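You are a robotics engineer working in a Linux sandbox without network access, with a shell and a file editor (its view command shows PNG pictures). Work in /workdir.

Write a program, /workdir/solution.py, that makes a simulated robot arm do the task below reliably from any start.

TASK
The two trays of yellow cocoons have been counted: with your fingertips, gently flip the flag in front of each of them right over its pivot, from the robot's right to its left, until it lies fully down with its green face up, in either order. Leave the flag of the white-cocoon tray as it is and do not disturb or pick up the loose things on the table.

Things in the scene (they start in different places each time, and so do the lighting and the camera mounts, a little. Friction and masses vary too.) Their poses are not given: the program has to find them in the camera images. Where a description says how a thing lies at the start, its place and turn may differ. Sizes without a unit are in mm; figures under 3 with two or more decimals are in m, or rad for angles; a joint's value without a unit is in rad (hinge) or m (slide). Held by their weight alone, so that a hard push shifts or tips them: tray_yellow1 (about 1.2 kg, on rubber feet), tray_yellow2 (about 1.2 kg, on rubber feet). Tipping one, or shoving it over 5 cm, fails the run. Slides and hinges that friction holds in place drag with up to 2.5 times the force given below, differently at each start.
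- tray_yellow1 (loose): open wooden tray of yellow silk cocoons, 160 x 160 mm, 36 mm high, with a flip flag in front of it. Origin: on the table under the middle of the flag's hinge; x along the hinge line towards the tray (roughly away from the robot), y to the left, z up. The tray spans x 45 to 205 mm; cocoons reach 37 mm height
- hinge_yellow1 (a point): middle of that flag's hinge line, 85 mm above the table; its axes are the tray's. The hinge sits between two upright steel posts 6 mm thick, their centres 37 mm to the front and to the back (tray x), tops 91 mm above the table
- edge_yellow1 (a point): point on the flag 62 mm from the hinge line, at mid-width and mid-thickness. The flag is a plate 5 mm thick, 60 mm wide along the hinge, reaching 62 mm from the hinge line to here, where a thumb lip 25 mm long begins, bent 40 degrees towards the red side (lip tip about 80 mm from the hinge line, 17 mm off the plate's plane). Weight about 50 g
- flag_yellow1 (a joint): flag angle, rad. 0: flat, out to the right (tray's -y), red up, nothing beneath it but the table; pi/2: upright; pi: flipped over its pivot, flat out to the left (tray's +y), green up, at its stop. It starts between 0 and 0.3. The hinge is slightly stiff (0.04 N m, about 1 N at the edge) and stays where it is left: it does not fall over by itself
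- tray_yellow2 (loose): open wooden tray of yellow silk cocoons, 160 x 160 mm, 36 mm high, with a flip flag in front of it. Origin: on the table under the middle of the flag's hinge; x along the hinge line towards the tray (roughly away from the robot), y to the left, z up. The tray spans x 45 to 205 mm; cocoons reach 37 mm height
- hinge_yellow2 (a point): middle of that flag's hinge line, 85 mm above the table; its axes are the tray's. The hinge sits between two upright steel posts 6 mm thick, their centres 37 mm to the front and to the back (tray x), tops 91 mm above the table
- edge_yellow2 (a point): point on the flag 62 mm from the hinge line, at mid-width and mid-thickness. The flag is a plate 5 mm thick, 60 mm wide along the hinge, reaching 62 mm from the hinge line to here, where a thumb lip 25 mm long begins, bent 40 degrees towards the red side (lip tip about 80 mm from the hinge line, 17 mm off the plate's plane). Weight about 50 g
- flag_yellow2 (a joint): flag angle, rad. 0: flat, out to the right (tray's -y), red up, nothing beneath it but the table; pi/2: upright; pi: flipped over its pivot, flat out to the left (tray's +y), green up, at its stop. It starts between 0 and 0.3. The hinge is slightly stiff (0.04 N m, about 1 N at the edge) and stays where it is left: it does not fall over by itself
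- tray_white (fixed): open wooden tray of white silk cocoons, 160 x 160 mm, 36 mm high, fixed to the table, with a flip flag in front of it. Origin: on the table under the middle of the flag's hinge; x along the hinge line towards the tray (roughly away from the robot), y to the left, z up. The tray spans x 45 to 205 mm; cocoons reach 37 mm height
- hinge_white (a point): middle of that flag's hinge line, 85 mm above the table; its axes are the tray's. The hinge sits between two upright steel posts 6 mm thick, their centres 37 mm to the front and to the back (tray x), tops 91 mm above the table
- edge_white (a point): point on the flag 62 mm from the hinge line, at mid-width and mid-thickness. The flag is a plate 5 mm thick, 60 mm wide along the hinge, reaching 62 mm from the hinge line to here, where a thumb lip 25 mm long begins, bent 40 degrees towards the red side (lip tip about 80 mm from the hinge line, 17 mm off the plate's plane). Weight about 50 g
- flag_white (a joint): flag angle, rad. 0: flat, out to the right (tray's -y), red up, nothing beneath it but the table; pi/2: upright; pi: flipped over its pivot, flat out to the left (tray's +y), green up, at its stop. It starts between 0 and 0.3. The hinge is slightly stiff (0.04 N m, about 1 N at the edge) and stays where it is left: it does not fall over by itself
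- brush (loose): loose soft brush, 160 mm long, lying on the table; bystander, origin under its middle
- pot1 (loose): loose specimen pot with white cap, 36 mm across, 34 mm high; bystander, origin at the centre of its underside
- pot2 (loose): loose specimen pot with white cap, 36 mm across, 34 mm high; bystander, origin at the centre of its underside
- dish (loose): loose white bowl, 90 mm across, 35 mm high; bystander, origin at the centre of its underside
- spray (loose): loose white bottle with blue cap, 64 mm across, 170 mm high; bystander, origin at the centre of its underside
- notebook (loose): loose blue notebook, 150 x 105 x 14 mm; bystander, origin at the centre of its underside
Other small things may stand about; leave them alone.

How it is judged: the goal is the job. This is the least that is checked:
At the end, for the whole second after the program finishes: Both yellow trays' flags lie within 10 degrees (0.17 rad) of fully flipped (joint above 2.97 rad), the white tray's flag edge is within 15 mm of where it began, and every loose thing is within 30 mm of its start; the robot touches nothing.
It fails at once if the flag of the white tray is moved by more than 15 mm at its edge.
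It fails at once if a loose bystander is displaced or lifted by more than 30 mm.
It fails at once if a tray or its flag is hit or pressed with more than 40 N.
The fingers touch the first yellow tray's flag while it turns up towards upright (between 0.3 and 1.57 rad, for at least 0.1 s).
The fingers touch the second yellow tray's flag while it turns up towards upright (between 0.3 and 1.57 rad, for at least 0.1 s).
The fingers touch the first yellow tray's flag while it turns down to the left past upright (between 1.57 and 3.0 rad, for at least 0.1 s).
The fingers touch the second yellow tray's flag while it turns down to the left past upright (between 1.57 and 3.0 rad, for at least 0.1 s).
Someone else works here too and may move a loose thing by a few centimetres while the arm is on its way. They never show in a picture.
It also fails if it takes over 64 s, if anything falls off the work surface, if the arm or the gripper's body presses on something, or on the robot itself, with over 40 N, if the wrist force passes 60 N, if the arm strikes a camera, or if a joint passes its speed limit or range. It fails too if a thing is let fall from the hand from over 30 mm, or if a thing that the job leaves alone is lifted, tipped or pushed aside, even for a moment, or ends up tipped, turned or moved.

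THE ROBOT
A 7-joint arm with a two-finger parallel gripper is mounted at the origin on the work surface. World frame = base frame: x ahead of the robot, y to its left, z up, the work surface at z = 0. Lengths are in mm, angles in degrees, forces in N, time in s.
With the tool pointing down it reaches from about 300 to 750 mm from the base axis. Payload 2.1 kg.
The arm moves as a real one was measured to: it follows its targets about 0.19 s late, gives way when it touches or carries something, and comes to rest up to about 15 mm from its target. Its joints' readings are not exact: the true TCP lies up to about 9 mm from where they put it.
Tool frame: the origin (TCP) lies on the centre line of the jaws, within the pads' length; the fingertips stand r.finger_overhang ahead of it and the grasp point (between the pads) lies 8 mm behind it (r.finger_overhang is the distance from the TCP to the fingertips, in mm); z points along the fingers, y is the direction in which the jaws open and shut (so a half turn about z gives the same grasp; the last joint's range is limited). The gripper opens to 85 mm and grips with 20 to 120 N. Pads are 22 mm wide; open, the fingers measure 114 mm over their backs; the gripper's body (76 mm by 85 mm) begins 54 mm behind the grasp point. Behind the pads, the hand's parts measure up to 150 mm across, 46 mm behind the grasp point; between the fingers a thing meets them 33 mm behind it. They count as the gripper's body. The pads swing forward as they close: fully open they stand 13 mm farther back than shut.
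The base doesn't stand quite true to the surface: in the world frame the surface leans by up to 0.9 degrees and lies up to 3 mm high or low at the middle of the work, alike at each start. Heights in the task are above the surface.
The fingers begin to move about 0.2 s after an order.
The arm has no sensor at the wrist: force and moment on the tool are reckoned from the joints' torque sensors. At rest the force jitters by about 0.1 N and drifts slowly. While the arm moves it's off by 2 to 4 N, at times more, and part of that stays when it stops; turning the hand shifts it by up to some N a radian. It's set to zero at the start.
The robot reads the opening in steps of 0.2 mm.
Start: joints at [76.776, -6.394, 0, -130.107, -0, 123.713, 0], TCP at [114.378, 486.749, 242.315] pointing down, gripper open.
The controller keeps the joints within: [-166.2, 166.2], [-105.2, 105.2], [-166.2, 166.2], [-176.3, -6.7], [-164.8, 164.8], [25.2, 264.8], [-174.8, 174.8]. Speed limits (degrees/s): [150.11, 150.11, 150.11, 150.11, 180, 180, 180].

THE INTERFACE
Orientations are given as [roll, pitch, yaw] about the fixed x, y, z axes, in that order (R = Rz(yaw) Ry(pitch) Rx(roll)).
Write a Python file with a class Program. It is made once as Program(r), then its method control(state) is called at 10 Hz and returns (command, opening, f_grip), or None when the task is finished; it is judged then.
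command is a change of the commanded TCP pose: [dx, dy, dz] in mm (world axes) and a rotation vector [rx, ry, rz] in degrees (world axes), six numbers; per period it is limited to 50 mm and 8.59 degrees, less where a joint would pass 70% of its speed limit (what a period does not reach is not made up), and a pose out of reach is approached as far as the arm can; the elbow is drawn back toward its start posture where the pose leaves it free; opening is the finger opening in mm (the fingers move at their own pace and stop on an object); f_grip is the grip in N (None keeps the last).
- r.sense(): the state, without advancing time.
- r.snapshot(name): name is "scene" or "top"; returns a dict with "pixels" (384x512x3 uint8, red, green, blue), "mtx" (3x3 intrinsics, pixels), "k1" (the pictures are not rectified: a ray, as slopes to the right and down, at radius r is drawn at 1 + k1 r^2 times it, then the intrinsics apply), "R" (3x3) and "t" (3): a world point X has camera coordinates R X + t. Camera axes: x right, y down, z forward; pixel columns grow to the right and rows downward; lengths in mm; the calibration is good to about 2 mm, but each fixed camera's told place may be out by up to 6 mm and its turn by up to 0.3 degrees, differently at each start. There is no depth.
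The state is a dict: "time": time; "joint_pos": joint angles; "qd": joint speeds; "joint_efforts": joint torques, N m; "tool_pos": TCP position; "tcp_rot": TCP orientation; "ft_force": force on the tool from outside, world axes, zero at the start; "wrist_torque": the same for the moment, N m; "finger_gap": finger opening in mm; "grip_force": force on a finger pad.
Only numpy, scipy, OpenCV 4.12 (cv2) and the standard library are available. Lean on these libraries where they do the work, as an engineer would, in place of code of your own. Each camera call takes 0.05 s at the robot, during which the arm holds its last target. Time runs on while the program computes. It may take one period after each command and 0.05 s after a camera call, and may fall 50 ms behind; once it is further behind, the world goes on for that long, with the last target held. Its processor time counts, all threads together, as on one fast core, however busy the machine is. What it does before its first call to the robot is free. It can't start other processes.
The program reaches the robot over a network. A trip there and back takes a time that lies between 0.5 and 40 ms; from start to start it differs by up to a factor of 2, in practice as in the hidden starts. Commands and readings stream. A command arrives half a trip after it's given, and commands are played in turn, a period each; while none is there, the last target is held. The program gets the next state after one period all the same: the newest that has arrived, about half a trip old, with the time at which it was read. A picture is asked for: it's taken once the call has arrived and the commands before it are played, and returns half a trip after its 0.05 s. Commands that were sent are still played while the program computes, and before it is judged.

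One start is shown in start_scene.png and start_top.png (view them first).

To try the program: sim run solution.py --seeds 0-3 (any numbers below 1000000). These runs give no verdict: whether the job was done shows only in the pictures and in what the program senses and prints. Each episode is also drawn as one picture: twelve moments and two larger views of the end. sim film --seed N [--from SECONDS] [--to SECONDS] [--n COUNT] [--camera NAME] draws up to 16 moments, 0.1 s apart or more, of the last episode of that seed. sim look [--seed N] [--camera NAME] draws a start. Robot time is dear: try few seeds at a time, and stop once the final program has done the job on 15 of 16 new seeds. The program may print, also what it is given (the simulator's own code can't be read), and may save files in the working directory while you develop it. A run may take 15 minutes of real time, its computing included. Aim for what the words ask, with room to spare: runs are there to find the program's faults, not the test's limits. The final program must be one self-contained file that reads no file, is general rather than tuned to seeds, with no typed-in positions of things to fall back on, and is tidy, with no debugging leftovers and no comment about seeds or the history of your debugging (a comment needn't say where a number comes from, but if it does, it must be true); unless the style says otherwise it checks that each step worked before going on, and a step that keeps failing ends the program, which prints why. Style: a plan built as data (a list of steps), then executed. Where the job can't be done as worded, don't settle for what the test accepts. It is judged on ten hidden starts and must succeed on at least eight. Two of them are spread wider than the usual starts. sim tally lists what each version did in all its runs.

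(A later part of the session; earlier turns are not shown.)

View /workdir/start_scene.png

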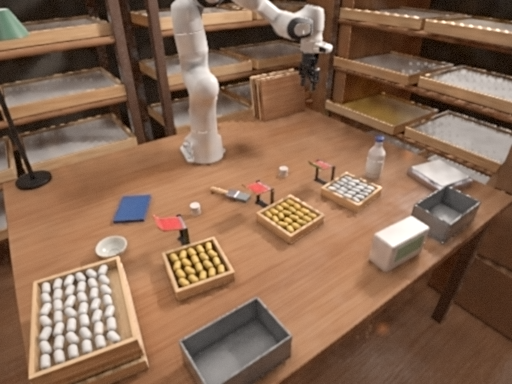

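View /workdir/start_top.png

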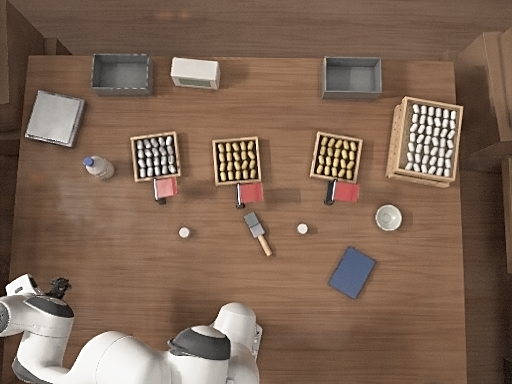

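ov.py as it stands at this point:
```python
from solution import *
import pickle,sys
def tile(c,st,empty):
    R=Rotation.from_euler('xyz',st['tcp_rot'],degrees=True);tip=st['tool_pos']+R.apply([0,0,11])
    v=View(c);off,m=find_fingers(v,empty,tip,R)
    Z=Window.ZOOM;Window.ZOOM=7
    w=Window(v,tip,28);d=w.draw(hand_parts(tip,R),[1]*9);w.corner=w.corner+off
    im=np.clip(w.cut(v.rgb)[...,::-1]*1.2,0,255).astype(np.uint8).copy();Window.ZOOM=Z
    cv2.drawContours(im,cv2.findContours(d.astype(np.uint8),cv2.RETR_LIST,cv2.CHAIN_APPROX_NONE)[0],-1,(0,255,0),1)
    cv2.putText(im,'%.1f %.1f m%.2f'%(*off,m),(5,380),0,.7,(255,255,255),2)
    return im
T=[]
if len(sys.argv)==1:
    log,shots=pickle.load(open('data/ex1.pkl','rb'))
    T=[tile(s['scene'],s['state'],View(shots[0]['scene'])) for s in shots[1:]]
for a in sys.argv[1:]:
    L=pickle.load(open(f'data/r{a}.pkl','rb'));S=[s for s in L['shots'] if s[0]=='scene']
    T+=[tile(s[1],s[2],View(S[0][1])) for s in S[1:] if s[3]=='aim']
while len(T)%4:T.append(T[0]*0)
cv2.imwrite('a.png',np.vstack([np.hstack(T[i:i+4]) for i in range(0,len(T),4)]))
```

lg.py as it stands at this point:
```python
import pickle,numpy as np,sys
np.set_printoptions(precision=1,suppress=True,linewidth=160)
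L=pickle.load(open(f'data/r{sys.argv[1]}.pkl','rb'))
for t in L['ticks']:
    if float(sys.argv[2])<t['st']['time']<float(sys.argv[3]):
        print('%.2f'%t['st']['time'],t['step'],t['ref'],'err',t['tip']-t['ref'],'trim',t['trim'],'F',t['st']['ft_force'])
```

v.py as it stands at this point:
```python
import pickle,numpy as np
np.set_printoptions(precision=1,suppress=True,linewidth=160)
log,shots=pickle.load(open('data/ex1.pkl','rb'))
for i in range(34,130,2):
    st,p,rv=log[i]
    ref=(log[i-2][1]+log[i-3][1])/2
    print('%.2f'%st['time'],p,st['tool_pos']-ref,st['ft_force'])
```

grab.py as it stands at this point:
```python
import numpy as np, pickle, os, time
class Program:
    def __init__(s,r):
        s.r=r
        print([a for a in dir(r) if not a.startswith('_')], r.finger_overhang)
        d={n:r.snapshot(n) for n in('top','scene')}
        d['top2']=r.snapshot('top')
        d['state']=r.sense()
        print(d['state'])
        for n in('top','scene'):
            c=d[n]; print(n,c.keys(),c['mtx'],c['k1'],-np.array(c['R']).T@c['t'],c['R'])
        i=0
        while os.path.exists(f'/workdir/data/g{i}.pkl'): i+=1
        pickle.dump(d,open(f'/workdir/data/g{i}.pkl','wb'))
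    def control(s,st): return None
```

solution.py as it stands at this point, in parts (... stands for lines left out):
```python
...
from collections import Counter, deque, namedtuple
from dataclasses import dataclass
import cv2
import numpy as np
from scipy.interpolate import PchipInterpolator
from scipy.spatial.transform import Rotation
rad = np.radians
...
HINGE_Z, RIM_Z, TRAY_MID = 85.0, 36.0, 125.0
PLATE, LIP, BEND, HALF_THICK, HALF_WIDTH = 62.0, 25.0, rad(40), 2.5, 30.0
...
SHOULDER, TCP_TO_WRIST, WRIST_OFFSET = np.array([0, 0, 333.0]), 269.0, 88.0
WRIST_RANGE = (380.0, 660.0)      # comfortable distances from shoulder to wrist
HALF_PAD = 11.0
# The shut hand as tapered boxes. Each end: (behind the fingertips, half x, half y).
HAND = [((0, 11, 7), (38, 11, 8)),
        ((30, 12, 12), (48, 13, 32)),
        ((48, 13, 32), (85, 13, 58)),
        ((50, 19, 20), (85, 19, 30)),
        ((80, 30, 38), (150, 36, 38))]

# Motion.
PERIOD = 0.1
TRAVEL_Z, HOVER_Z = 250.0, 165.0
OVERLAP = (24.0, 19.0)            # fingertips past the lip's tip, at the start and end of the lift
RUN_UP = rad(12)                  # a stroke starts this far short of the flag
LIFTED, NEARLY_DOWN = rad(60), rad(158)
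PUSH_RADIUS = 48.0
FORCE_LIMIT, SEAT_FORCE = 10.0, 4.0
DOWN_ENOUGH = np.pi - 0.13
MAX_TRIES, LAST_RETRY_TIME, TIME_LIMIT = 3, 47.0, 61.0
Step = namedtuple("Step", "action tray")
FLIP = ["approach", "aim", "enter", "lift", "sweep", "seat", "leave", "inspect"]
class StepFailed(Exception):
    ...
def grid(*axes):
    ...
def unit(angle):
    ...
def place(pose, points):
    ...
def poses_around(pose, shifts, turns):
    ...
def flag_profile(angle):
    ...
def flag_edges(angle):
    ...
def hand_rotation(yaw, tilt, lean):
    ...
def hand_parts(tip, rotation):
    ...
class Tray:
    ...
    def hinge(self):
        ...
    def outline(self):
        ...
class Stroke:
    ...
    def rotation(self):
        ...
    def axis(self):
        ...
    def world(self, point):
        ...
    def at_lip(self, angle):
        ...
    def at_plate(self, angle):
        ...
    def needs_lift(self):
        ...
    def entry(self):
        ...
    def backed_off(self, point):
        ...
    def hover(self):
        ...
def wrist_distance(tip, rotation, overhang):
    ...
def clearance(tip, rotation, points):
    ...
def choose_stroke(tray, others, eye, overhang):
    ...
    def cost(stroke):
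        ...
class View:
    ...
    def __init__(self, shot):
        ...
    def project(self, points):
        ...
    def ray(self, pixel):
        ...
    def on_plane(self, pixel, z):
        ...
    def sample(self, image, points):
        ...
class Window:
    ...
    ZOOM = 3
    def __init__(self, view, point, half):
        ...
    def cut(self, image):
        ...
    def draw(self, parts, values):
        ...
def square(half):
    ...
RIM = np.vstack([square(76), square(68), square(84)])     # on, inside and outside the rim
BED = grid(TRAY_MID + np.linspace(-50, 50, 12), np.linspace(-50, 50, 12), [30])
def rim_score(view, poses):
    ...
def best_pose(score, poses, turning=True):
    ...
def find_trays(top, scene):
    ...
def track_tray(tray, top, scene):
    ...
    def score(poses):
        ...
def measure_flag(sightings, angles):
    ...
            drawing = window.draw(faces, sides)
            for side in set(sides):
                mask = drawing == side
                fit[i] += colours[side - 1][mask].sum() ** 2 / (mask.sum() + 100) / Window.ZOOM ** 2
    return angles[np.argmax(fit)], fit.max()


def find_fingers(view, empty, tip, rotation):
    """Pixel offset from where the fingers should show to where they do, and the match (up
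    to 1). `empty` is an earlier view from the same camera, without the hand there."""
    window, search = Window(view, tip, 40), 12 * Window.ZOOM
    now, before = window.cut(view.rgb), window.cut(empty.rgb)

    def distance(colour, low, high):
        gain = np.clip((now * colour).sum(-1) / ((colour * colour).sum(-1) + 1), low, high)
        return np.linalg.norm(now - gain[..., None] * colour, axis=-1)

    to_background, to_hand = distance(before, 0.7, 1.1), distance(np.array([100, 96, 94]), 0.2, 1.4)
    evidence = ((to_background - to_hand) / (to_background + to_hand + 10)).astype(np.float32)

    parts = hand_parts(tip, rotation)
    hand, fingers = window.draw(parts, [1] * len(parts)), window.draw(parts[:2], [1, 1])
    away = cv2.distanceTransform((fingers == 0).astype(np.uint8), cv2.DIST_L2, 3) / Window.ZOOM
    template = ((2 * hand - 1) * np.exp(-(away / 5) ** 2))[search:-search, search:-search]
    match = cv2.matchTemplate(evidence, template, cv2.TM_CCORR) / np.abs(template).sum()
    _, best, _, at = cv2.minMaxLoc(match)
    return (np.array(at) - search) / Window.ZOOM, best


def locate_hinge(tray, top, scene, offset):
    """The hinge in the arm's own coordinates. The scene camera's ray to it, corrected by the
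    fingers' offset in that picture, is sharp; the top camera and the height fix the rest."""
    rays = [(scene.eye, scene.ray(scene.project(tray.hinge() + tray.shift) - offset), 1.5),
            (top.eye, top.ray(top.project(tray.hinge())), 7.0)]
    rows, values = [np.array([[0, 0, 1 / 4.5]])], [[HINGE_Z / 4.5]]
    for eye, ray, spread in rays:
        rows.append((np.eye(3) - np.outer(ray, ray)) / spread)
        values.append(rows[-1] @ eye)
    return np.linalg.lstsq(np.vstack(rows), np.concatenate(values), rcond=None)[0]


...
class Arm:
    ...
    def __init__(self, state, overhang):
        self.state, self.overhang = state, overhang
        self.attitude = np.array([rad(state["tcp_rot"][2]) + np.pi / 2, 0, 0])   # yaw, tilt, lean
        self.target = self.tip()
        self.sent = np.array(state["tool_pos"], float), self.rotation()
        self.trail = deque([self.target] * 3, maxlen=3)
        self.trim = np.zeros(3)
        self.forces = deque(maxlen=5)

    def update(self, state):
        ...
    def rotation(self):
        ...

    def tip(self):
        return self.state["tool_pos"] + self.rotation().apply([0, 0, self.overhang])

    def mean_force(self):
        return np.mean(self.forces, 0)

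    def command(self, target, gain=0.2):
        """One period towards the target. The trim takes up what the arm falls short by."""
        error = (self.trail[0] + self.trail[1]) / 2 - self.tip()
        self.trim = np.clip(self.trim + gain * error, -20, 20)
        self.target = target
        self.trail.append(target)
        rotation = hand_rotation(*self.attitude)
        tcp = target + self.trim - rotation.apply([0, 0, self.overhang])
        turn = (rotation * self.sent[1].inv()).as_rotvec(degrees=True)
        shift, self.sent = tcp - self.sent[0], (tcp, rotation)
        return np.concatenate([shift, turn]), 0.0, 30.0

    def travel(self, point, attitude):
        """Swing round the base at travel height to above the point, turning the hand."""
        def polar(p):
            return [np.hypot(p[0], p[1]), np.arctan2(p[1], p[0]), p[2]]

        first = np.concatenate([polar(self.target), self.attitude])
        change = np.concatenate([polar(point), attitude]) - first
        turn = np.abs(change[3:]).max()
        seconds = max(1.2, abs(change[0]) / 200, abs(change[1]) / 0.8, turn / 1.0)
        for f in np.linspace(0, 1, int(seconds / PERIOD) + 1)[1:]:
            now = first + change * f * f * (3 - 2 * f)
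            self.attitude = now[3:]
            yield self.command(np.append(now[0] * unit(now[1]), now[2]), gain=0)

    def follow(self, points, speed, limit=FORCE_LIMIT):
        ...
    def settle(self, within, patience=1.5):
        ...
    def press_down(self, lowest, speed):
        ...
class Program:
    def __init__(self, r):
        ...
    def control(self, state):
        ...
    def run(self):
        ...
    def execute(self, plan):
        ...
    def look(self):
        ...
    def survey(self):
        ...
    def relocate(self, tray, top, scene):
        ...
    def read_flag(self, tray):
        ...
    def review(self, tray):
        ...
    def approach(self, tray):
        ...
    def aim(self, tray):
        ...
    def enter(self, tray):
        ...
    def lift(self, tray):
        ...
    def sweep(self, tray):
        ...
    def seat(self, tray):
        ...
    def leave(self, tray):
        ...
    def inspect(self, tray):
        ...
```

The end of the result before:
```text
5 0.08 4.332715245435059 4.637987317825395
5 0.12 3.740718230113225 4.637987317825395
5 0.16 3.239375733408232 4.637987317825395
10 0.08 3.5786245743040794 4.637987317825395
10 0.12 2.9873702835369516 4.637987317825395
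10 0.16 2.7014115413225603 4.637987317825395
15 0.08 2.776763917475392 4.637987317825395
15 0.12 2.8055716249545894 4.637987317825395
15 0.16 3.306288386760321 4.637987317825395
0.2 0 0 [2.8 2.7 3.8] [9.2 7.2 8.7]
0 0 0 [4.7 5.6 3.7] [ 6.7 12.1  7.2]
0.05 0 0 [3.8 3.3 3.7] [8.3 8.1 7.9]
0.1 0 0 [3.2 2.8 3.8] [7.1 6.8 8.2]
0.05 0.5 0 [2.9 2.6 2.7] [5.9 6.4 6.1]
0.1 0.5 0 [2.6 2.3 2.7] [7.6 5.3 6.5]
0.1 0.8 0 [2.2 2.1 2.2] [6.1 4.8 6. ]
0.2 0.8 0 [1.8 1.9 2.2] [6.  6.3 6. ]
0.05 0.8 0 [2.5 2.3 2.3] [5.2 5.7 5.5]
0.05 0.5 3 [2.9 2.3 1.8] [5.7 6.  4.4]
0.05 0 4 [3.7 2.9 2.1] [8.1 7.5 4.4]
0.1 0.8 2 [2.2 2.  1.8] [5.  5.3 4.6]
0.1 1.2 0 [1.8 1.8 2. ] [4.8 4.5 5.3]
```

```bash
cd /workdir; python3 - <<'E'
s=open('solution.py').read()
def rep(a,b):
    global s
    assert s.count(a)==1,a
    s=s.replace(a,b)
rep('''        ((50, 19, 20), (85, 19, 30)),
        ((80, 30, 38), (150, 36, 38))]''','''        ((52, 15, 20), (90, 19, 25)),
        ((90, 24, 34), (150, 30, 32))]''')
rep('''        self.trim = np.zeros(3)
''','''        self.drift, self.trim = np.zeros(3), np.zeros(3)
''')
rep('''    def command(self, target, gain=0.2):
        """One period towards the target. The trim takes up what the arm falls short by."""
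        error = (self.trail[0] + self.trail[1]) / 2 - self.tip()
        self.trim = np.clip(self.trim + gain * error, -20, 20)
''','''    def command(self, target, correct=True):
        """One period towards the target. A PI trim takes up what the arm falls short by."""
        if correct:
            error = np.clip((self.trail[0] + self.trail[1]) / 2 - self.tip(), -12, 12)
            self.drift = np.clip(self.drift + 0.1 * error, -20, 20)
            self.trim = self.drift + 0.55 * error
''')
rep('''        turn = np.abs(change[3:]).max()
        seconds = max(1.2, abs(change[0]) / 200, abs(change[1]) / 0.8, turn / 1.0)
''','''        length = np.linalg.norm(change[:3] * [1, first[0] + max(change[0], 0), 1])
        seconds = max(1.0, length / 260, np.linalg.norm(change[3:]) / 0.8)
''')
s=s.replace('gain=0)','correct=False)')
open('solution.py','w').write(s)
E
cat solution.py dev_tail.py > dev.py; sim run dev.py --seeds 2-5
```

```text
seed 2: ran (36.12 s, 0.38 s of it while the program computed)
  peaks (forces smoothed over 0.04 s; joint_speed as a share of its limit): {'wrist_N': 9.94, 'joint_speed': 0.23}
  printed:
        choose_stroke ('left', array([391.4, 351.7, -17.6]), array([35.,  0.]), 0.28)
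        track_tray (array([ 0.5,  1.1, -0.4]), 0.89)
        find_fingers (array([-5., -9.]), 0.47)
        locate_hinge [ 29.9  -3.7 -20.5]
        track_tray (array([-1.5, -0.6,  0. ]), 0.57)
         enter F2.1 e8 lift F6.2 e12 sweep F7.7 e13 seat F3.4 e8 dz13.2 leave F5.7 e20 angle 3.14 t 17.2
        choose_stroke ('middle', array([538.2,  -0.7,  -7.3]), array([35., 10.]), 0.2)
        track_tray (array([-0. , -0.4,  0.2]), 1.08)
        find_fingers (array([ 1., -4.]), 0.52)
        locate_hinge [ 1.8 -9.7 -4.1]
        track_tray (array([ 0. ,  0.4, -0.2]), 0.89)
         enter F2.2 e9 lift F4.3 e11 sweep F3.0 e10 seat F4.0 e7 dz-1.9 leave F6.6 e19 angle 3.14 t 34.7
    Both yellow trays' flags are down, green face up.
        q [ -26.  -31.  -31. -164.   -0.  114.   -0.] [  77.   19.   10. -126.   96.  163.  106.] 
        saved 4
seed 3: ran (36.08 s, 0.2 s of it while the program computed)
  peaks (forces smoothed over 0.04 s; joint_speed as a share of its limit): {'wrist_N': 9.79, 'joint_speed': 0.26}
  printed:
        choose_stroke ('middle', array([478.6, -15. ,  11.4]), array([35., 10.]), 0.3)
        track_tray (array([0. , 0.2, 0. ]), 1.01)
        find_fingers (array([ 1. , -2.7]), 0.54)
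        locate_hinge [ 5.9 -5.8 -5. ]
        track_tray (array([-0.1,  0.1, -0.2]), 0.86)
         enter F2.3 e9 lift F3.9 e12 sweep F6.7 e10 seat F2.3 e9 dz-1.8 leave F5.4 e16 angle 3.14 t 18.4
        choose_stroke ('right', array([ 509.3, -179.3,  -13.6]), array([35.,  0.]), 0.22)
        track_tray (array([ 0.2,  1.2, -0.4]), 1.23)
        find_fingers (array([ 1. , -1.3]), 0.58)
        locate_hinge [ 2.5 -1.6 -1.6]
        track_tray (array([ 0.4, -2.8,  1. ]), 0.93)
         enter F1.7 e9 lift F4.1 e11 sweep F5.3 e11 seat F3.8 e10 dz-5.3 leave F7.6 e17 angle 3.12 t 34.7
    Both yellow trays' flags are down, green face up.
        q [ -48.   -7.  -31. -138.   -0.   98.   -0.] [  77.   29.   13. -104.   49.  131.   57.] 
        saved 3
seed 4: ran (34.97 s, 0.51 s of it while the program computed)
  peaks (forces smoothed over 0.04 s; joint_speed as a share of its limit): {'wrist_N': 10.58, 'joint_speed': 0.28}
  printed:
        choose_stroke ('left', array([548.2, 357.6, -23.4]), array([35.,  0.]), 0.32)
        track_tray (array([ 0.2, -0.1,  0.1]), 0.84)
        find_fingers (array([ -6. , -11.7]), 0.4)
        locate_hinge [ 40.1  -2.2 -22.3]
        track_tray (array([ 0.7,  3.9, -0.5]), 0.61)
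         enter F2.2 e10 lift F4.3 e12 sweep F6.7 e12 seat F4.1 e9 dz16.8 leave F10.2 e22 angle 3.14 t 18.3
        choose_stroke ('middle', array([647.5,  85.4,  -6.7]), array([35., 10.]), 0.34)
        track_tray (array([-0.1, -0.7,  0.4]), 0.87)
        find_fingers (array([ 0.3, -5.7]), 0.47)
        locate_hinge [11.8 -5.3 -7.1]
        track_tray (array([ 0.5, -1.1,  0.3]), 0.65)
         enter F1.9 e9 lift F3.6 e10 sweep F3.9 e9 seat F4.1 e8 dz2.1 leave F5.8 e18 angle 3.14 t 33.4
    Both yellow trays' flags are down, green face up.
        q [ -22.   -6.  -16. -139.   -0.  112.   -0.] [  77.   33.   23. -110.   73.  165.  112.] 
        saved 2
seed 5: ran (35.83 s, 0.2 s of it while the program computed)
  peaks (forces smoothed over 0.04 s; joint_speed as a share of its limit): {'wrist_N': 6.11, 'joint_speed': 0.21}
  printed:
        choose_stroke ('left', array([530.8, 336.6,  16.6]), array([35., 30.]), 0.06)
        track_tray (array([0., 0., 0.]), 0.86)
        find_fingers (array([-0.7, -3.7]), 0.57)
        locate_hinge [ 9.9 -6.  -8.5]
        track_tray (array([ 0.4, -0.5,  0.3]), 0.76)
         enter F1.7 e6 lift F4.2 e11 sweep F5.1 e9 seat F5.0 e7 dz3.7 leave F5.7 e17 angle 3.14 t 17.4
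        choose_stroke ('right', array([ 441.5, -231.5,   -0.6]), array([35., 10.]), 0.14)
        track_tray (array([-0. , -0.9,  0.4]), 1.23)
        find_fingers (array([ 1.3, -2.3]), 0.59)
        locate_hinge [ 4.5 -9.4 -4.6]
        track_tray (array([ 0. ,  0.4, -0.2]), 1.1)
         enter F2.1 e8 lift F4.4 e12 sweep F5.6 e10 seat F3.1 e10 dz-2.4 leave F4.6 e13 angle 3.14 t 34.4
    Both yellow trays' flags are down, green face up.
        q [ -56.   -6.  -24. -135.   -0.   94.   -0.] [  77.   31.   12. -103.  108.  161.   52.] 
        saved 1
seed 2 drawn, picture: /workdir/pics/film_20_2.png
seed 3 drawn, picture: /workdir/pics/film_20_3.png
seed 4 drawn, picture: /workdir/pics/film_20_4.png
seed 5 drawn, picture: /workdir/pics/film_20_5.png
4 run
```

```bash
cd /workdir; python3 ov.py 0 1 2 3 4
```

View /workdir/a.png

View /workdir/pics/film_20_4.png

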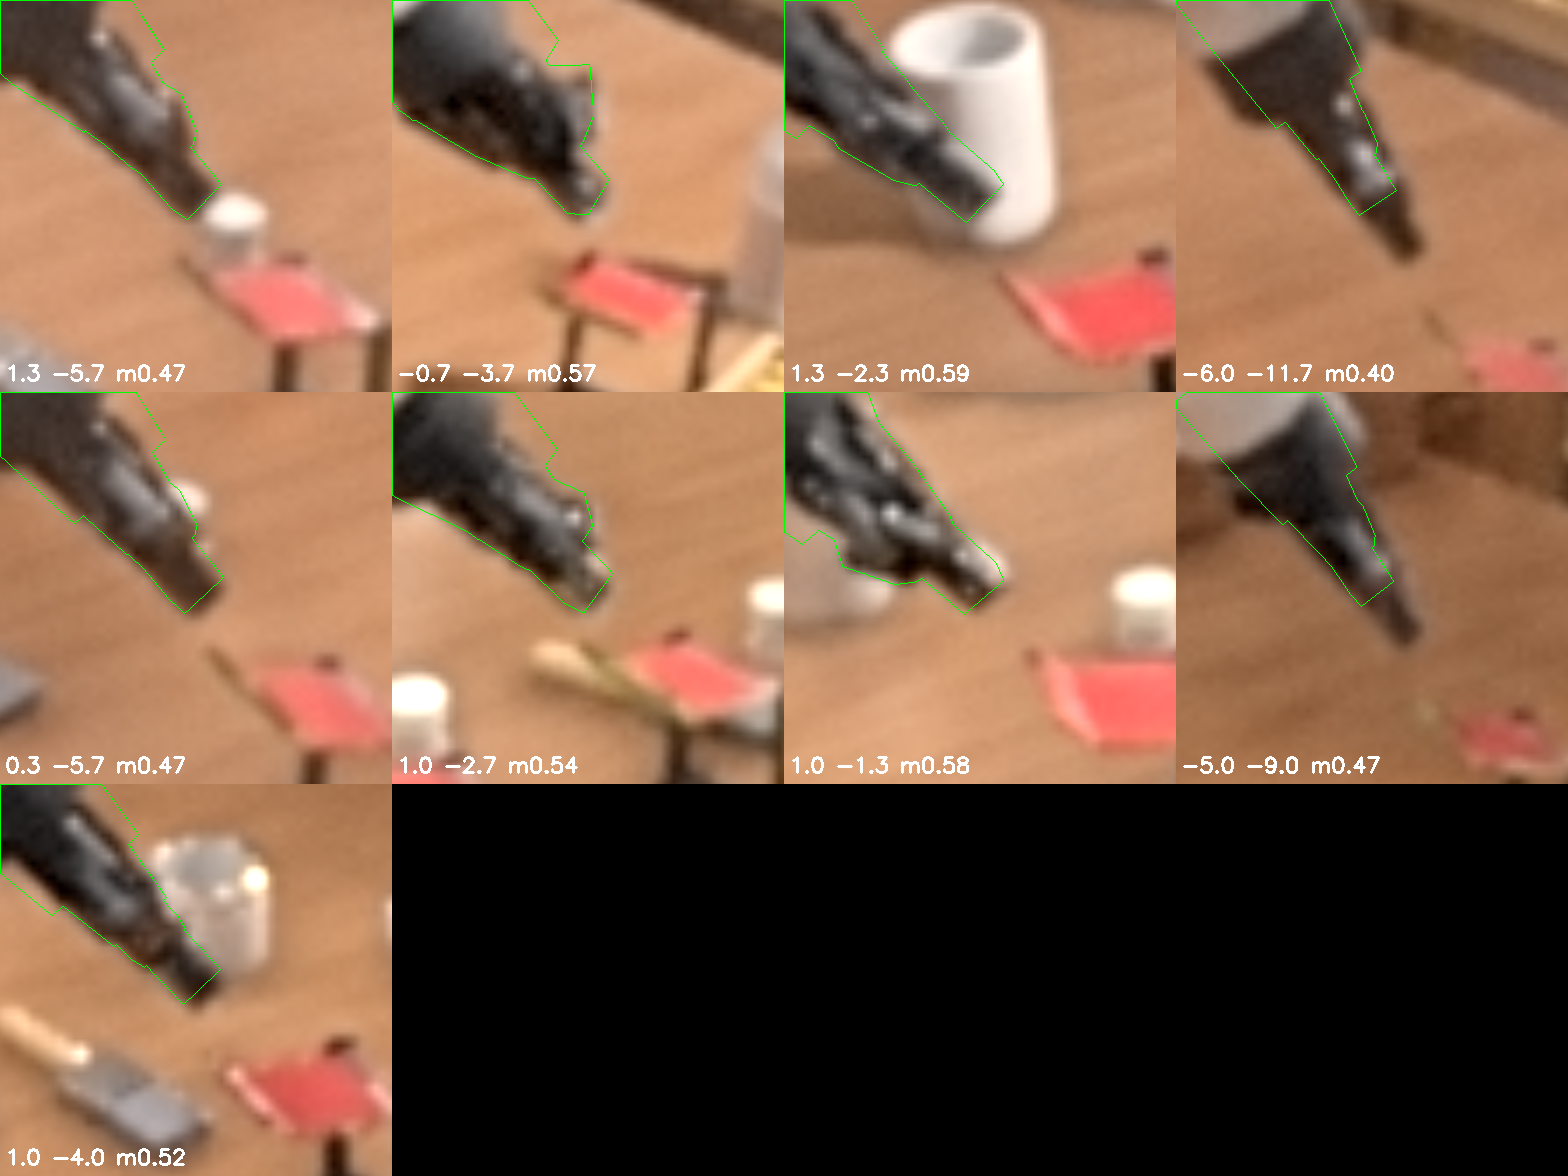

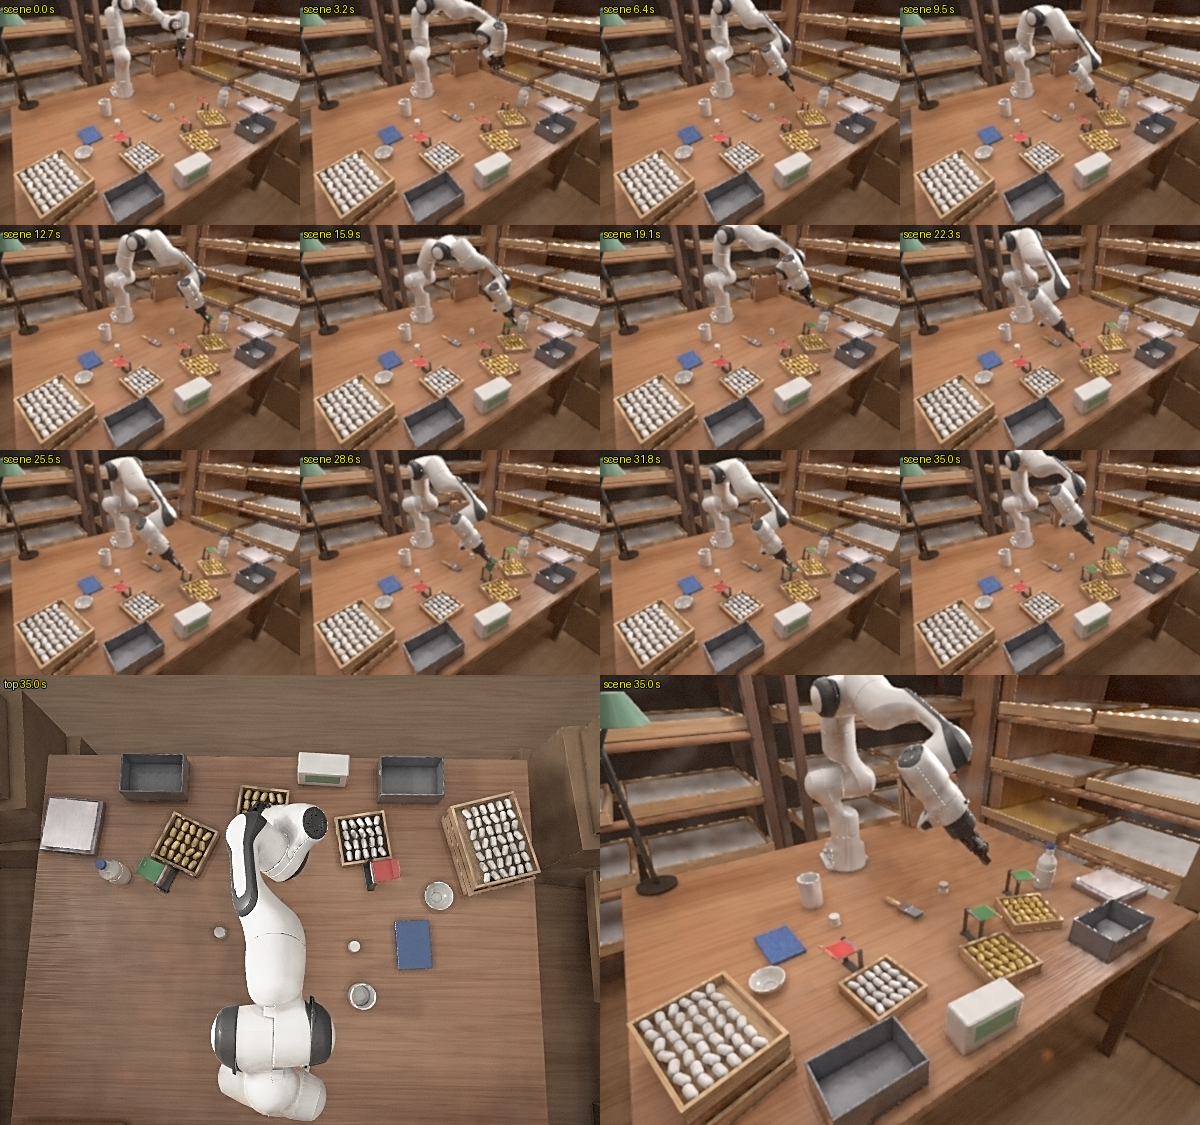

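```bash
cd /workdir; python3 - <<'E'
s=open('solution.py').read()
a=s.index('def find_fingers');b=s.index('def locate_hinge')
s=s[:a]+'''def hand_cover(window, empty):
    """How far each pixel is covered by the hand: much darker than in `empty`, an earlier
    view from the same camera, or grey where that was not."""
    now, before = window.cut(window.view.rgb), window.cut(empty.rgb)

    def distance(colour, low, high):
        gain = np.clip((now * colour).sum(-1) / ((colour * colour).sum(-1) + 1), low, high)
        return np.linalg.norm(now - gain[..., None] * colour, axis=-1)

    to_background, to_grey = distance(before, 0.6, 1.1), distance(np.float32([100, 96, 94]), 0.2, 2.0)
    grey = 1.5 * (to_background - to_grey) / (to_background + to_grey + 10)
    lit = 0.9 * before.mean(-1)
    dark = (lit - now.mean(-1)) / np.maximum(lit - 60, 25)
    return np.clip(np.maximum(grey, dark), 0, 1)


def find_fingers(view, empty, tip, rotation):
    """Pixel offset from where the fingers should show to where they do, and the match (up to 1)."""
    window, search = Window(view, tip, 40), 11 * Window.ZOOM
    inner = np.s_[search:-search, search:-search]
    parts = hand_parts(tip, rotation)
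    hand = cv2.GaussianBlur(window.draw(parts, [1] * len(parts)), (0, 0), 0.7 * Window.ZOOM)
    away = cv2.distanceTransform(np.uint8(window.draw(parts[:1], [1]) == 0), cv2.DIST_L2, 3)
    weight = np.exp(-(away / (8 * Window.ZOOM)) ** 2)
    match = cv2.matchTemplate(hand_cover(window, empty), hand[inner], cv2.TM_CCOEFF_NORMED,
                              mask=weight[inner])
    _, best, _, at = cv2.minMaxLoc(np.nan_to_num(match, posinf=0, neginf=0))
    return (np.array(at) - search) / Window.ZOOM, best


'''+s[b:]
open('solution.py','w').write(s)
E
cat > fit.py <<'E'
import solution as S,pickle,glob,numpy as np,cv2
from solution import *
np.set_printoptions(precision=2,suppress=True,linewidth=170)
D=[]
def add(c,st,e):
    R=Rotation.from_euler('xyz',st['tcp_rot'],degrees=True);D.append((View(c),e,st['tool_pos']+R.apply([0,0,11]),R))
log,shots=pickle.load(open('data/ex1.pkl','rb'))
for s in shots[1:]:add(s['scene'],s['state'],View(shots[0]['scene']))
for f in sorted(glob.glob('data/r*.pkl')):
    L=pickle.load(open(f,'rb'));X=[s for s in L['shots'] if s[0]=='scene']
    for s in X[1:]:
        if s[3]=='aim':add(s[1],s[2],View(X[0][1]))
cache={};hc=S.hand_cover
def c2(w,e):
    if id(w.view) not in cache:cache[id(w.view)]=hc(w,e)
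    return cache[id(w.view)]
S.hand_cover=c2
def model(p):
    return [((0,p[0],p[1]),(38,p[0],p[2])),((p[3],p[4],p[5]),(p[6],p[7],p[8])),((p[6],p[7],p[8]),(p[9],p[10],p[11])),((p[12],p[13],20),(p[14],p[15],25)),((p[14],p[16],p[17]),(150,30,32))]
def ev(p):
    S.HAND=model(p);return [find_fingers(*d) for d in D]
p=np.array([10,6,7,30,11,12,48,12,30,85,12,56,52,15,90,18,24,32.])
r=ev(p);best=np.mean([x[1] for x in r]);print(best,[(x[0],round(x[1],2)) for x in r])
for step in (4,2,2,1):
    for i in range(1,len(p)):
        for sg in(1,-1):
            q=p.copy();q[i]+=sg*step;v=np.mean([x[1] for x in ev(q)])
            if v>best+2e-4:best,p=v,q;break
    print(best,p)
print([(x[0],round(x[1],2)) for x in ev(p)]);print(model(p.astype(int).tolist()))
E
time python3 fit.py
```

```text
0.9443878432114919 [(array([ 2.  , -4.33]), 0.93), (array([ 1.  , -4.67]), 0.95), (array([ 0.  , -4.67]), 0.92), (array([ 1.33, -4.67]), 0.96), (array([-1.33, -3.33]), 0.97), (array([ 1.  , -1.33]), 0.97), (array([-1., -4.]), 0.93), (array([ 1., -4.]), 0.95), (array([ 1.  , -1.67]), 0.94), (array([ 1.33, -0.67]), 0.95), (array([-0.67, -2.67]), 0.91), (array([ 2.  , -2.67]), 0.95)]
0.9573738425970078 [10.  6.  3. 34.  7. 16. 48. 12. 30. 81.  8. 56. 56. 11. 94. 18. 20. 28.]
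0.9583170612653097 [10.  6.  3. 34.  7. 16. 46. 12. 30. 81. 10. 56. 56. 11. 94. 18. 20. 28.]
0.9585193594296774 [10.  6.  3. 34.  5. 16. 46. 12. 30. 81. 10. 56. 56. 11. 94. 18. 20. 28.]
0.9587221890687943 [10.  6.  3. 34.  5. 16. 46. 12. 30. 81.  9. 56. 56. 11. 94. 18. 20. 28.]
[(array([ 1.67, -4.33]), 0.96), (array([ 1.33, -4.67]), 0.97), (array([ 0.33, -4.67]), 0.94), (array([ 1.33, -4.67]), 0.98), (array([-1.33, -2.67]), 0.97), (array([ 1.  , -1.33]), 0.96), (array([-1., -4.]), 0.96), (array([ 1., -4.]), 0.97), (array([ 1.  , -1.33]), 0.95), (array([ 1.67, -0.67]), 0.96), (array([-0.67, -2.33]), 0.93), (array([ 2.33, -2.33]), 0.97)]
[((0, 10, 6), (38, 10, 3)), ((34, 5, 16), (46, 12, 30)), ((46, 12, 30), (81, 9, 56)), ((56, 11, 20), (94, 18, 25)), ((94, 20, 28), (150, 30, 32))]

real	0m14.062s
user	0m14.483s
sys	0m0.125s
```

```bash
cd /workdir; python3 - <<'E'
s=open('solution.py').read()
a=s.index('HAND = [');b=s.index('# Motion.')
s=s[:a]+'''HAND = [((0, 10, 6), (38, 10, 6)),
        ((34, 8, 16), (46, 12, 30)),
        ((46, 12, 30), (81, 9, 56)),
        ((56, 11, 20), (94, 18, 25)),
        ((94, 20, 28), (150, 30, 32))]

'''+s[b:]
open('solution.py','w').write(s)
E
cat > t3.py <<'E'
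from solution import *
import pickle,glob
np.set_printoptions(precision=1,suppress=True,linewidth=170)
for f in sorted(glob.glob('data/r*.pkl')):
    L=pickle.load(open(f,'rb'));S=L['shots'];T=find_trays(View(S[0][1]),View(S[1][1]))
    for i in range(2,len(S),2):
        top,sc=View(S[i][1]),View(S[i+1][1]);o=''
        for t in T:
            score=lambda p:rim_score(top,p)+rim_score(sc,p+t.shift)
            p,fit=best_pose(score,t.pose[None])
            W=poses_around(t.pose,np.arange(-60,61,5),rad(np.arange(-20,21,4)));W=W[np.linalg.norm(W[:,:2]-t.pose[:2],axis=1)>15]
            w=best_pose(score,W)
            o+=f' | {(p-t.pose)*[1,1,57]} {fit:.2f} wide {w[1]:.2f} {np.linalg.norm(w[0][:2]-t.pose[:2]):.0f}'
        print(f[5:7],S[i][3][:3],o)
# overlay height scale at cups and the stack
out=[]
for i,pts in ((2,[(305,273),(210,251),(400,115),(420,173)]),(9,[(312,275),(216,252),(412,168)])):
    d=pickle.load(open(f'data/g{i}.pkl','rb'));top,sc=View(d['top']),View(d['scene'])
    im=cv2.resize(d['scene']['pixels'][120:384,0:330,::-1],None,fx=3,fy=3,interpolation=cv2.INTER_CUBIC)
    for px in pts:
        for z in range(0,141,20):
            P=top.on_plane(px,z);u=(sc.project(P)-[0,120]+.5)*3
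            cv2.circle(im,tuple(u.astype(int)),2,(0,0,255) if z==100 else (0,255,0),-1)
        print(top.on_plane(px,80))
    out.append(im)
cv2.imwrite('a.png',np.hstack(out))
E
python3 t3.py; python3 lg.py 3 11 17
```

View /workdir/a.png

```text
r0 aim  | [-0.   0.2 -0.1] 0.80 wide 0.53 19 | [0. 0. 0.] 0.97 wide 0.63 26 | [ 0.  -0.2  0. ] 1.04 wide 0.66 22
r0 rev  | [ 0.2  0.1 -0.2] 0.82 wide 0.53 19 | [0. 0. 0.] 0.78 wide 0.53 23 | [0. 0. 0.] 1.10 wide 0.69 22
r1 aim  | [0. 0. 0.] 0.86 wide 0.51 31 | [0. 0. 0.] 0.90 wide 0.66 27 | [-0.  -0.9  0.4] 1.23 wide 0.77 23
r1 rev  | [ 0.4 -0.5  0.2] 0.76 wide 0.48 30 | [0. 0. 0.] 1.06 wide 0.72 26 | [-0.  -0.9  0.4] 1.23 wide 0.77 23
r1 aim  | [0. 0. 0.] 0.90 wide 0.61 28 | [0. 0. 0.] 1.07 wide 0.73 27 | [-0.  -0.9  0.4] 1.23 wide 0.77 23
r1 rev  | [0. 0. 0.] 0.90 wide 0.61 28 | [0. 0. 0.] 1.06 wide 0.73 27 | [-0.  -0.5  0.2] 1.10 wide 0.72 26
r2 aim  | [ 0.2 -0.1  0.1] 0.84 wide 0.56 23 | [-0.1 -0.7  0.4] 0.90 wide 0.64 22 | [ 0.1 -0.4  0.2] 1.12 wide 0.73 25
r2 rev  | [ 1.3  4.2 -0.5] 0.61 wide 0.42 27 | [-0.1 -0.7  0.4] 0.90 wide 0.63 22 | [ 0.1 -0.4  0.2] 1.11 wide 0.72 25
r2 aim  | [ 1.1  5.1 -0.9] 0.87 wide 0.56 20 | [-0.1 -0.7  0.4] 0.87 wide 0.64 22 | [ 0.1 -0.8  0.2] 0.87 wide 0.62 25
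r2 rev  | [ 1.1  5.1 -0.9] 0.88 wide 0.57 21 | [ 0.7 -2.1  0.8] 0.65 wide 0.44 52 | [ 0.1 -0.4  0.2] 1.10 wide 0.73 25
r3 aim  | [ 0.  -0.4  0.2] 0.90 wide 0.62 22 | [0.  0.2 0. ] 1.01 wide 0.71 24 | [ 0.2 -0.8  0.2] 0.97 wide 0.65 21
r3 rev  | [ 0.  -0.9  0.4] 0.91 wide 0.61 26 | [-0.1  0.4 -0.2] 0.86 wide 0.58 23 | [ 0.6  1.9 -1. ] 0.95 wide 0.64 23
r3 aim  | [ 0.  -0.4  0.2] 0.91 wide 0.61 27 | [-0.1  0.4 -0.2] 1.02 wide 0.70 22 | [ 0.2  1.2 -0.4] 1.23 wide 0.79 23
r3 rev  | [ 0.  -0.4  0.2] 0.90 wide 0.62 22 | [-0.1  0.4 -0.2] 1.03 wide 0.70 22 | [ 0.6 -1.6  0.6] 0.93 wide 0.61 23
r4 aim  | [ 0.5  1.1 -0.4] 0.89 wide 0.49 48 | [-0.  -0.4  0.2] 1.03 wide 0.70 24 | [0. 0. 0.] 1.09 wide 0.70 22
r4 rev  | [-1.   0.5 -0.4] 0.57 wide 0.40 21 | [-0.  -0.4  0.2] 1.02 wide 0.70 24 | [0. 0. 0.] 1.09 wide 0.70 22
r4 aim  | [-0.7  1.6 -0.6] 0.97 wide 0.63 23 | [-0.  -0.4  0.2] 1.08 wide 0.73 24 | [0.4 0.  0. ] 0.82 wide 0.60 23
r4 rev  | [-0.7  1.8 -0.7] 0.96 wide 0.67 23 | [0. 0. 0.] 0.89 wide 0.57 27 | [ 0.2  0.4 -0.2] 0.91 wide 0.61 23
[ 209.2 -238.6   80. ]
[276.5  75.6  80. ]
[ 760.1 -577.4   80. ]
[ 552.8 -638.9   80. ]
[ 201.9 -240.7   80. ]
[266.4  72.6  80. ]
[ 565.1 -575.1   80. ]
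11.03 sweep [492.  -57.9 112. ] err [-6.2  1.5 -6.7] trim [1.4 3.8 6.2] F [-2.  -3.3 -3.4]
11.12 sweep [491.4 -54.9 115.3] err [-5.1 -1.2 -8.9] trim [1.2 5.4 8.3] F [-1.7 -2.8 -4.1]
11.22 sweep [490.8 -51.7 118.2] err [-3.2 -3.4 -9.3] trim [0.5 7.  9.5] F [-2.7 -3.8 -4.1]
11.32 sweep [490.1 -48.2 120.9] err [-0.6 -4.8 -8.2] trim [-0.9  8.3  9.6] F [-2.1 -3.7 -5.7]
11.43 sweep [489.3 -44.4 123.2] err [ 1.2 -5.  -6.4] trim [-1.9  8.8  9.3] F [-2.2 -3.5 -5.1]
11.53 sweep [488.6 -40.5 125.1] err [ 1.6 -3.8 -4.6] trim [-2.3  8.6  8.8] F [-1.3 -3.7 -4.5]
11.62 sweep [487.7 -36.4 126.7] err [ 1.4 -2.1 -3. ] trim [-2.4  7.9  8.2] F [-0.9 -2.7 -4. ]
11.72 sweep [486.9 -32.2 127.8] err [ 1.1 -1.1 -1.5] trim [-2.3  7.4  7.6] F [-1.1 -3.9 -4. ]
11.82 sweep [486.  -27.9 128.6] err [ 0.7 -1.1 -0.4] trim [-2.2  7.5  7. ] F [-0.4 -4.3 -3.8]
11.93 sweep [485.2 -23.6 128.9] err [ 0.4 -1.5  0.4] trim [-2.1  7.8  6.5] F [ 0.5 -2.9 -3.5]
12.03 sweep [484.3 -19.2 128.8] err [ 0.4 -2.   0.7] trim [-2.1  8.3  6.2] F [-0.1 -4.1 -3.2]
12.12 sweep [483.4 -14.9 128.4] err [ 0.6 -2.   0.7] trim [-2.2  8.6  6.2] F [ 0.2 -3.7 -2.9]
12.22 sweep [482.5 -10.6 127.6] err [ 0.6 -1.7  0.8] trim [-2.3  8.5  6.1] F [-1.  -4.5 -2.1]
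12.32 sweep [481.7  -6.4 126.4] err [ 0.5 -1.2  0.9] trim [-2.3  8.4  5.9] F [ 0.2 -4.7 -2.3]
12.43 sweep [480.9  -2.4 124.8] err [ 0.5 -0.8  1. ] trim [-2.4  8.3  5.7] F [-0.4 -5.1 -1.6]
12.53 sweep [480.1   1.5 122.8] err [ 0.5 -0.7  1.2] trim [-2.4  8.3  5.5] F [-0.5 -3.1 -1.9]
12.62 sweep [479.4   5.2 120.4] err [ 0.5 -0.7  1.5] trim [-2.5  8.3  5.2] F [ 0.2 -4.2 -2.5]
12.72 sweep [478.7   8.7 117.8] err [ 0.5 -0.7  2. ] trim [-2.5  8.4  4.7] F [-0.3 -5.  -1.8]
12.82 sweep [478.   12.  114.8] err [ 0.4 -0.7  2.8] trim [-2.5  8.5  4. ] F [-0.5 -3.7 -1. ]
12.93 sweep [477.4  15.  111.6] err [ 0.1 -0.4  3.7] trim [-2.4  8.4  3.1] F [ 0.2 -4.5 -2.1]
13.03 sweep [476.9  17.7 108.1] err [-0.3 -0.   4.9] trim [-2.1  8.1  2. ] F [ 0.2 -3.5 -1.3]
13.12 sweep [476.4  19.8 105.1] err [-0.9  0.7  5.7] trim [-1.7  7.7  1. ] F [-0.1 -4.5 -0.7]
13.22 sweep [476.2  20.9 103.2] err [-1.   1.   5.9] trim [-1.5  7.4  0.3] F [ 0.3 -4.4 -0.5]
13.32 sweep [476.1  21.3 102.5] err [-1.1  1.4  5.3] trim [-1.4  7.   0.1] F [-0.3 -3.5 -0.9]
13.43 sweep [476.1  21.3 102.5] err [-1.2  1.9  4.6] trim [-1.2  6.6  0. ] F [ 0.1 -3.5 -0.6]
13.53 sweep [476.1  21.3 102.5] err [-1.3  2.1  4.1] trim [-1.   6.2 -0.1] F [ 0.4 -3.  -0.5]
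13.62 sweep [476.1  21.3 102.5] err [-1.3  2.3  3.9] trim [-0.9  5.9 -0.4] F [ 0.6 -2.9 -0.8]
13.72 sweep [476.1  21.3 102.5] err [-1.3  2.3  3.8] trim [-0.8  5.7 -0.7] F [ 0.5 -2.8 -0.6]
13.82 sweep [476.1  21.3 102.5] err [-1.3  2.3  3.8] trim [-0.6  5.5 -1.1] F [ 0.5 -2.9 -0.3]
13.93 sweep [476.1  21.3 102.5] err [-1.3  2.4  3.7] trim [-0.5  5.2 -1.4] F [ 0.4 -2.6 -0.2]
14.03 sweep [476.1  21.3 102.5] err [-1.3  2.5  3.4] trim [-0.3  4.9 -1.6] F [ 0.3 -2.5 -0.1]
14.12 sweep [476.1  21.3 102.5] err [-1.4  2.6  3.1] trim [-0.2  4.5 -1.8] F [ 0.2 -2.1 -0.2]
14.22 sweep [476.1  21.3 102.5] err [-1.4  2.7  2.9] trim [-0.   4.2 -1.9] F [ 0.4 -1.9  0.1]
14.32 sweep [476.1  21.3 102.5] err [-1.4  2.8  2.8] trim [ 0.1  3.9 -2.1] F [ 0.3 -1.8 -0.1]
14.43 sweep [476.1  21.3 102.5] err [-1.4  2.8  2.7] trim [ 0.3  3.6 -2.3] F [ 0.5 -2.   0. ]
14.53 sweep [476.1  21.3 102.5] err [-1.4  2.8  2.6] trim [ 0.4  3.3 -2.6] F [ 0.2 -1.6  0.1]
14.62 seat [476.1  21.3 102.5] err [-1.5  2.8  2.5] trim [ 0.4  3.3 -2.6] F [-0.1 -1.6 -0.1]
14.72 seat [476.1  21.3 102.5] err [-1.5  2.8  2.4] trim [ 0.4  3.3 -2.6] F [-0.3 -1.2  0.1]
14.82 seat [476.1  21.3 101.8] err [-1.5  3.   2.8] trim [ 0.4  3.3 -2.6] F [-0.  -1.7  0.2]
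14.93 seat [476.1  21.3 100.4] err [-1.6  3.2  3.6] trim [ 0.4  3.3 -2.6] F [-0.2 -1.6  0.4]
15.03 seat [476.1  21.3  99. ] err [-1.7  3.7  3.9] trim [ 0.4  3.3 -2.6] F [-0.8 -1.9  0.1]
15.12 seat [476.1  21.3  97.6] err [-1.8  4.3  4.1] trim [ 0.4  3.3 -2.6] F [ 0.  -2.3  0.6]
15.22 seat [476.1  21.3  96.2] err [-1.9  4.9  4.1] trim [ 0.4  3.3 -2.6] F [ 0.3 -1.6  1.6]
15.32 seat [476.1  21.3  94.8] err [-2.   5.4  4.1] trim [ 0.4  3.3 -2.6] F [ 0.1 -1.3  1.3]
15.43 seat [476.1  21.3  93.4] err [-2.2  5.7  4.1] trim [ 0.4  3.3 -2.6] F [ 0.4 -1.7  1.1]
15.53 seat [476.1  21.3  92. ] err [-2.3  6.   4.1] trim [ 0.4  3.3 -2.6] F [ 0.5 -1.4  0.4]
15.62 seat [476.1  21.3  90.6] err [-2.5  6.3  4.1] trim [ 0.4  3.3 -2.6] F [ 0.7 -0.7  1.4]
15.72 seat [476.1  21.3  89.2] err [-2.6  6.5  4.1] trim [ 0.4  3.3 -2.6] F [ 1.8 -0.9  1.1]
15.82 seat [476.1  21.3  87.8] err [-2.7  6.6  4.1] trim [ 0.4  3.3 -2.6] F [ 1.7 -1.5  1.8]
15.93 seat [476.1  21.3  86.4] err [-2.9  6.7  4.1] trim [ 0.4  3.3 -2.6] F [ 1. -1.  2.]
16.02 seat [476.1  21.3  85. ] err [-3.   6.8  4. ] trim [ 0.4  3.3 -2.6] F [ 0.7 -1.   1. ]
16.12 seat [476.1  21.3  83.6] err [-3.1  6.8  4. ] trim [ 0.4  3.3 -2.6] F [ 0.1 -1.2  0.9]
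16.23 leave [476.1  21.3  82.2] err [-2.9  7.   4.8] trim [ 1.5  0.3 -4.2] F [-1.9 -1.6  4.7]
16.32 leave [476.1  21.3  80.8] err [-2.9  6.9  6.2] trim [ 1.8 -0.3 -5.6] F [-1.9 -1.3  4.7]
16.43 leave [476.4  20.1  81.5] err [-3.1  7.8  5.5] trim [ 2.2 -1.6 -5.8] F [-2.2  1.1  4.5]
16.52 leave [477.2  16.2  85.6] err [-3.5 11.   1.6] trim [ 2.8 -4.4 -3.8] F [-2.7  1.6  2.1]
16.62 leave [478.4   9.8  92.5] err [-2.8 11.6 -4.5] trim [ 2.7 -6.  -0. ] F [-2.1 -0.6 -2.2]
16.73 leave [479.8   3.3 101. ] err [ -0.5   6.4 -10.7] trim [ 1.5 -3.7  4.5] F [-1.2 -2.2 -2.2]
16.82 leave [480.5  -0.3 109.9] err [  2.3   0.3 -14.2] trim [-0.3 -0.4  6.4] F [-1.1 -2.  -3. ]
16.93 leave [480.7  -1.2 119. ] err [  4.8  -4.2 -14.7] trim [-2.1  2.5  7.6] F [-0.8 -1.5 -2.6]
```

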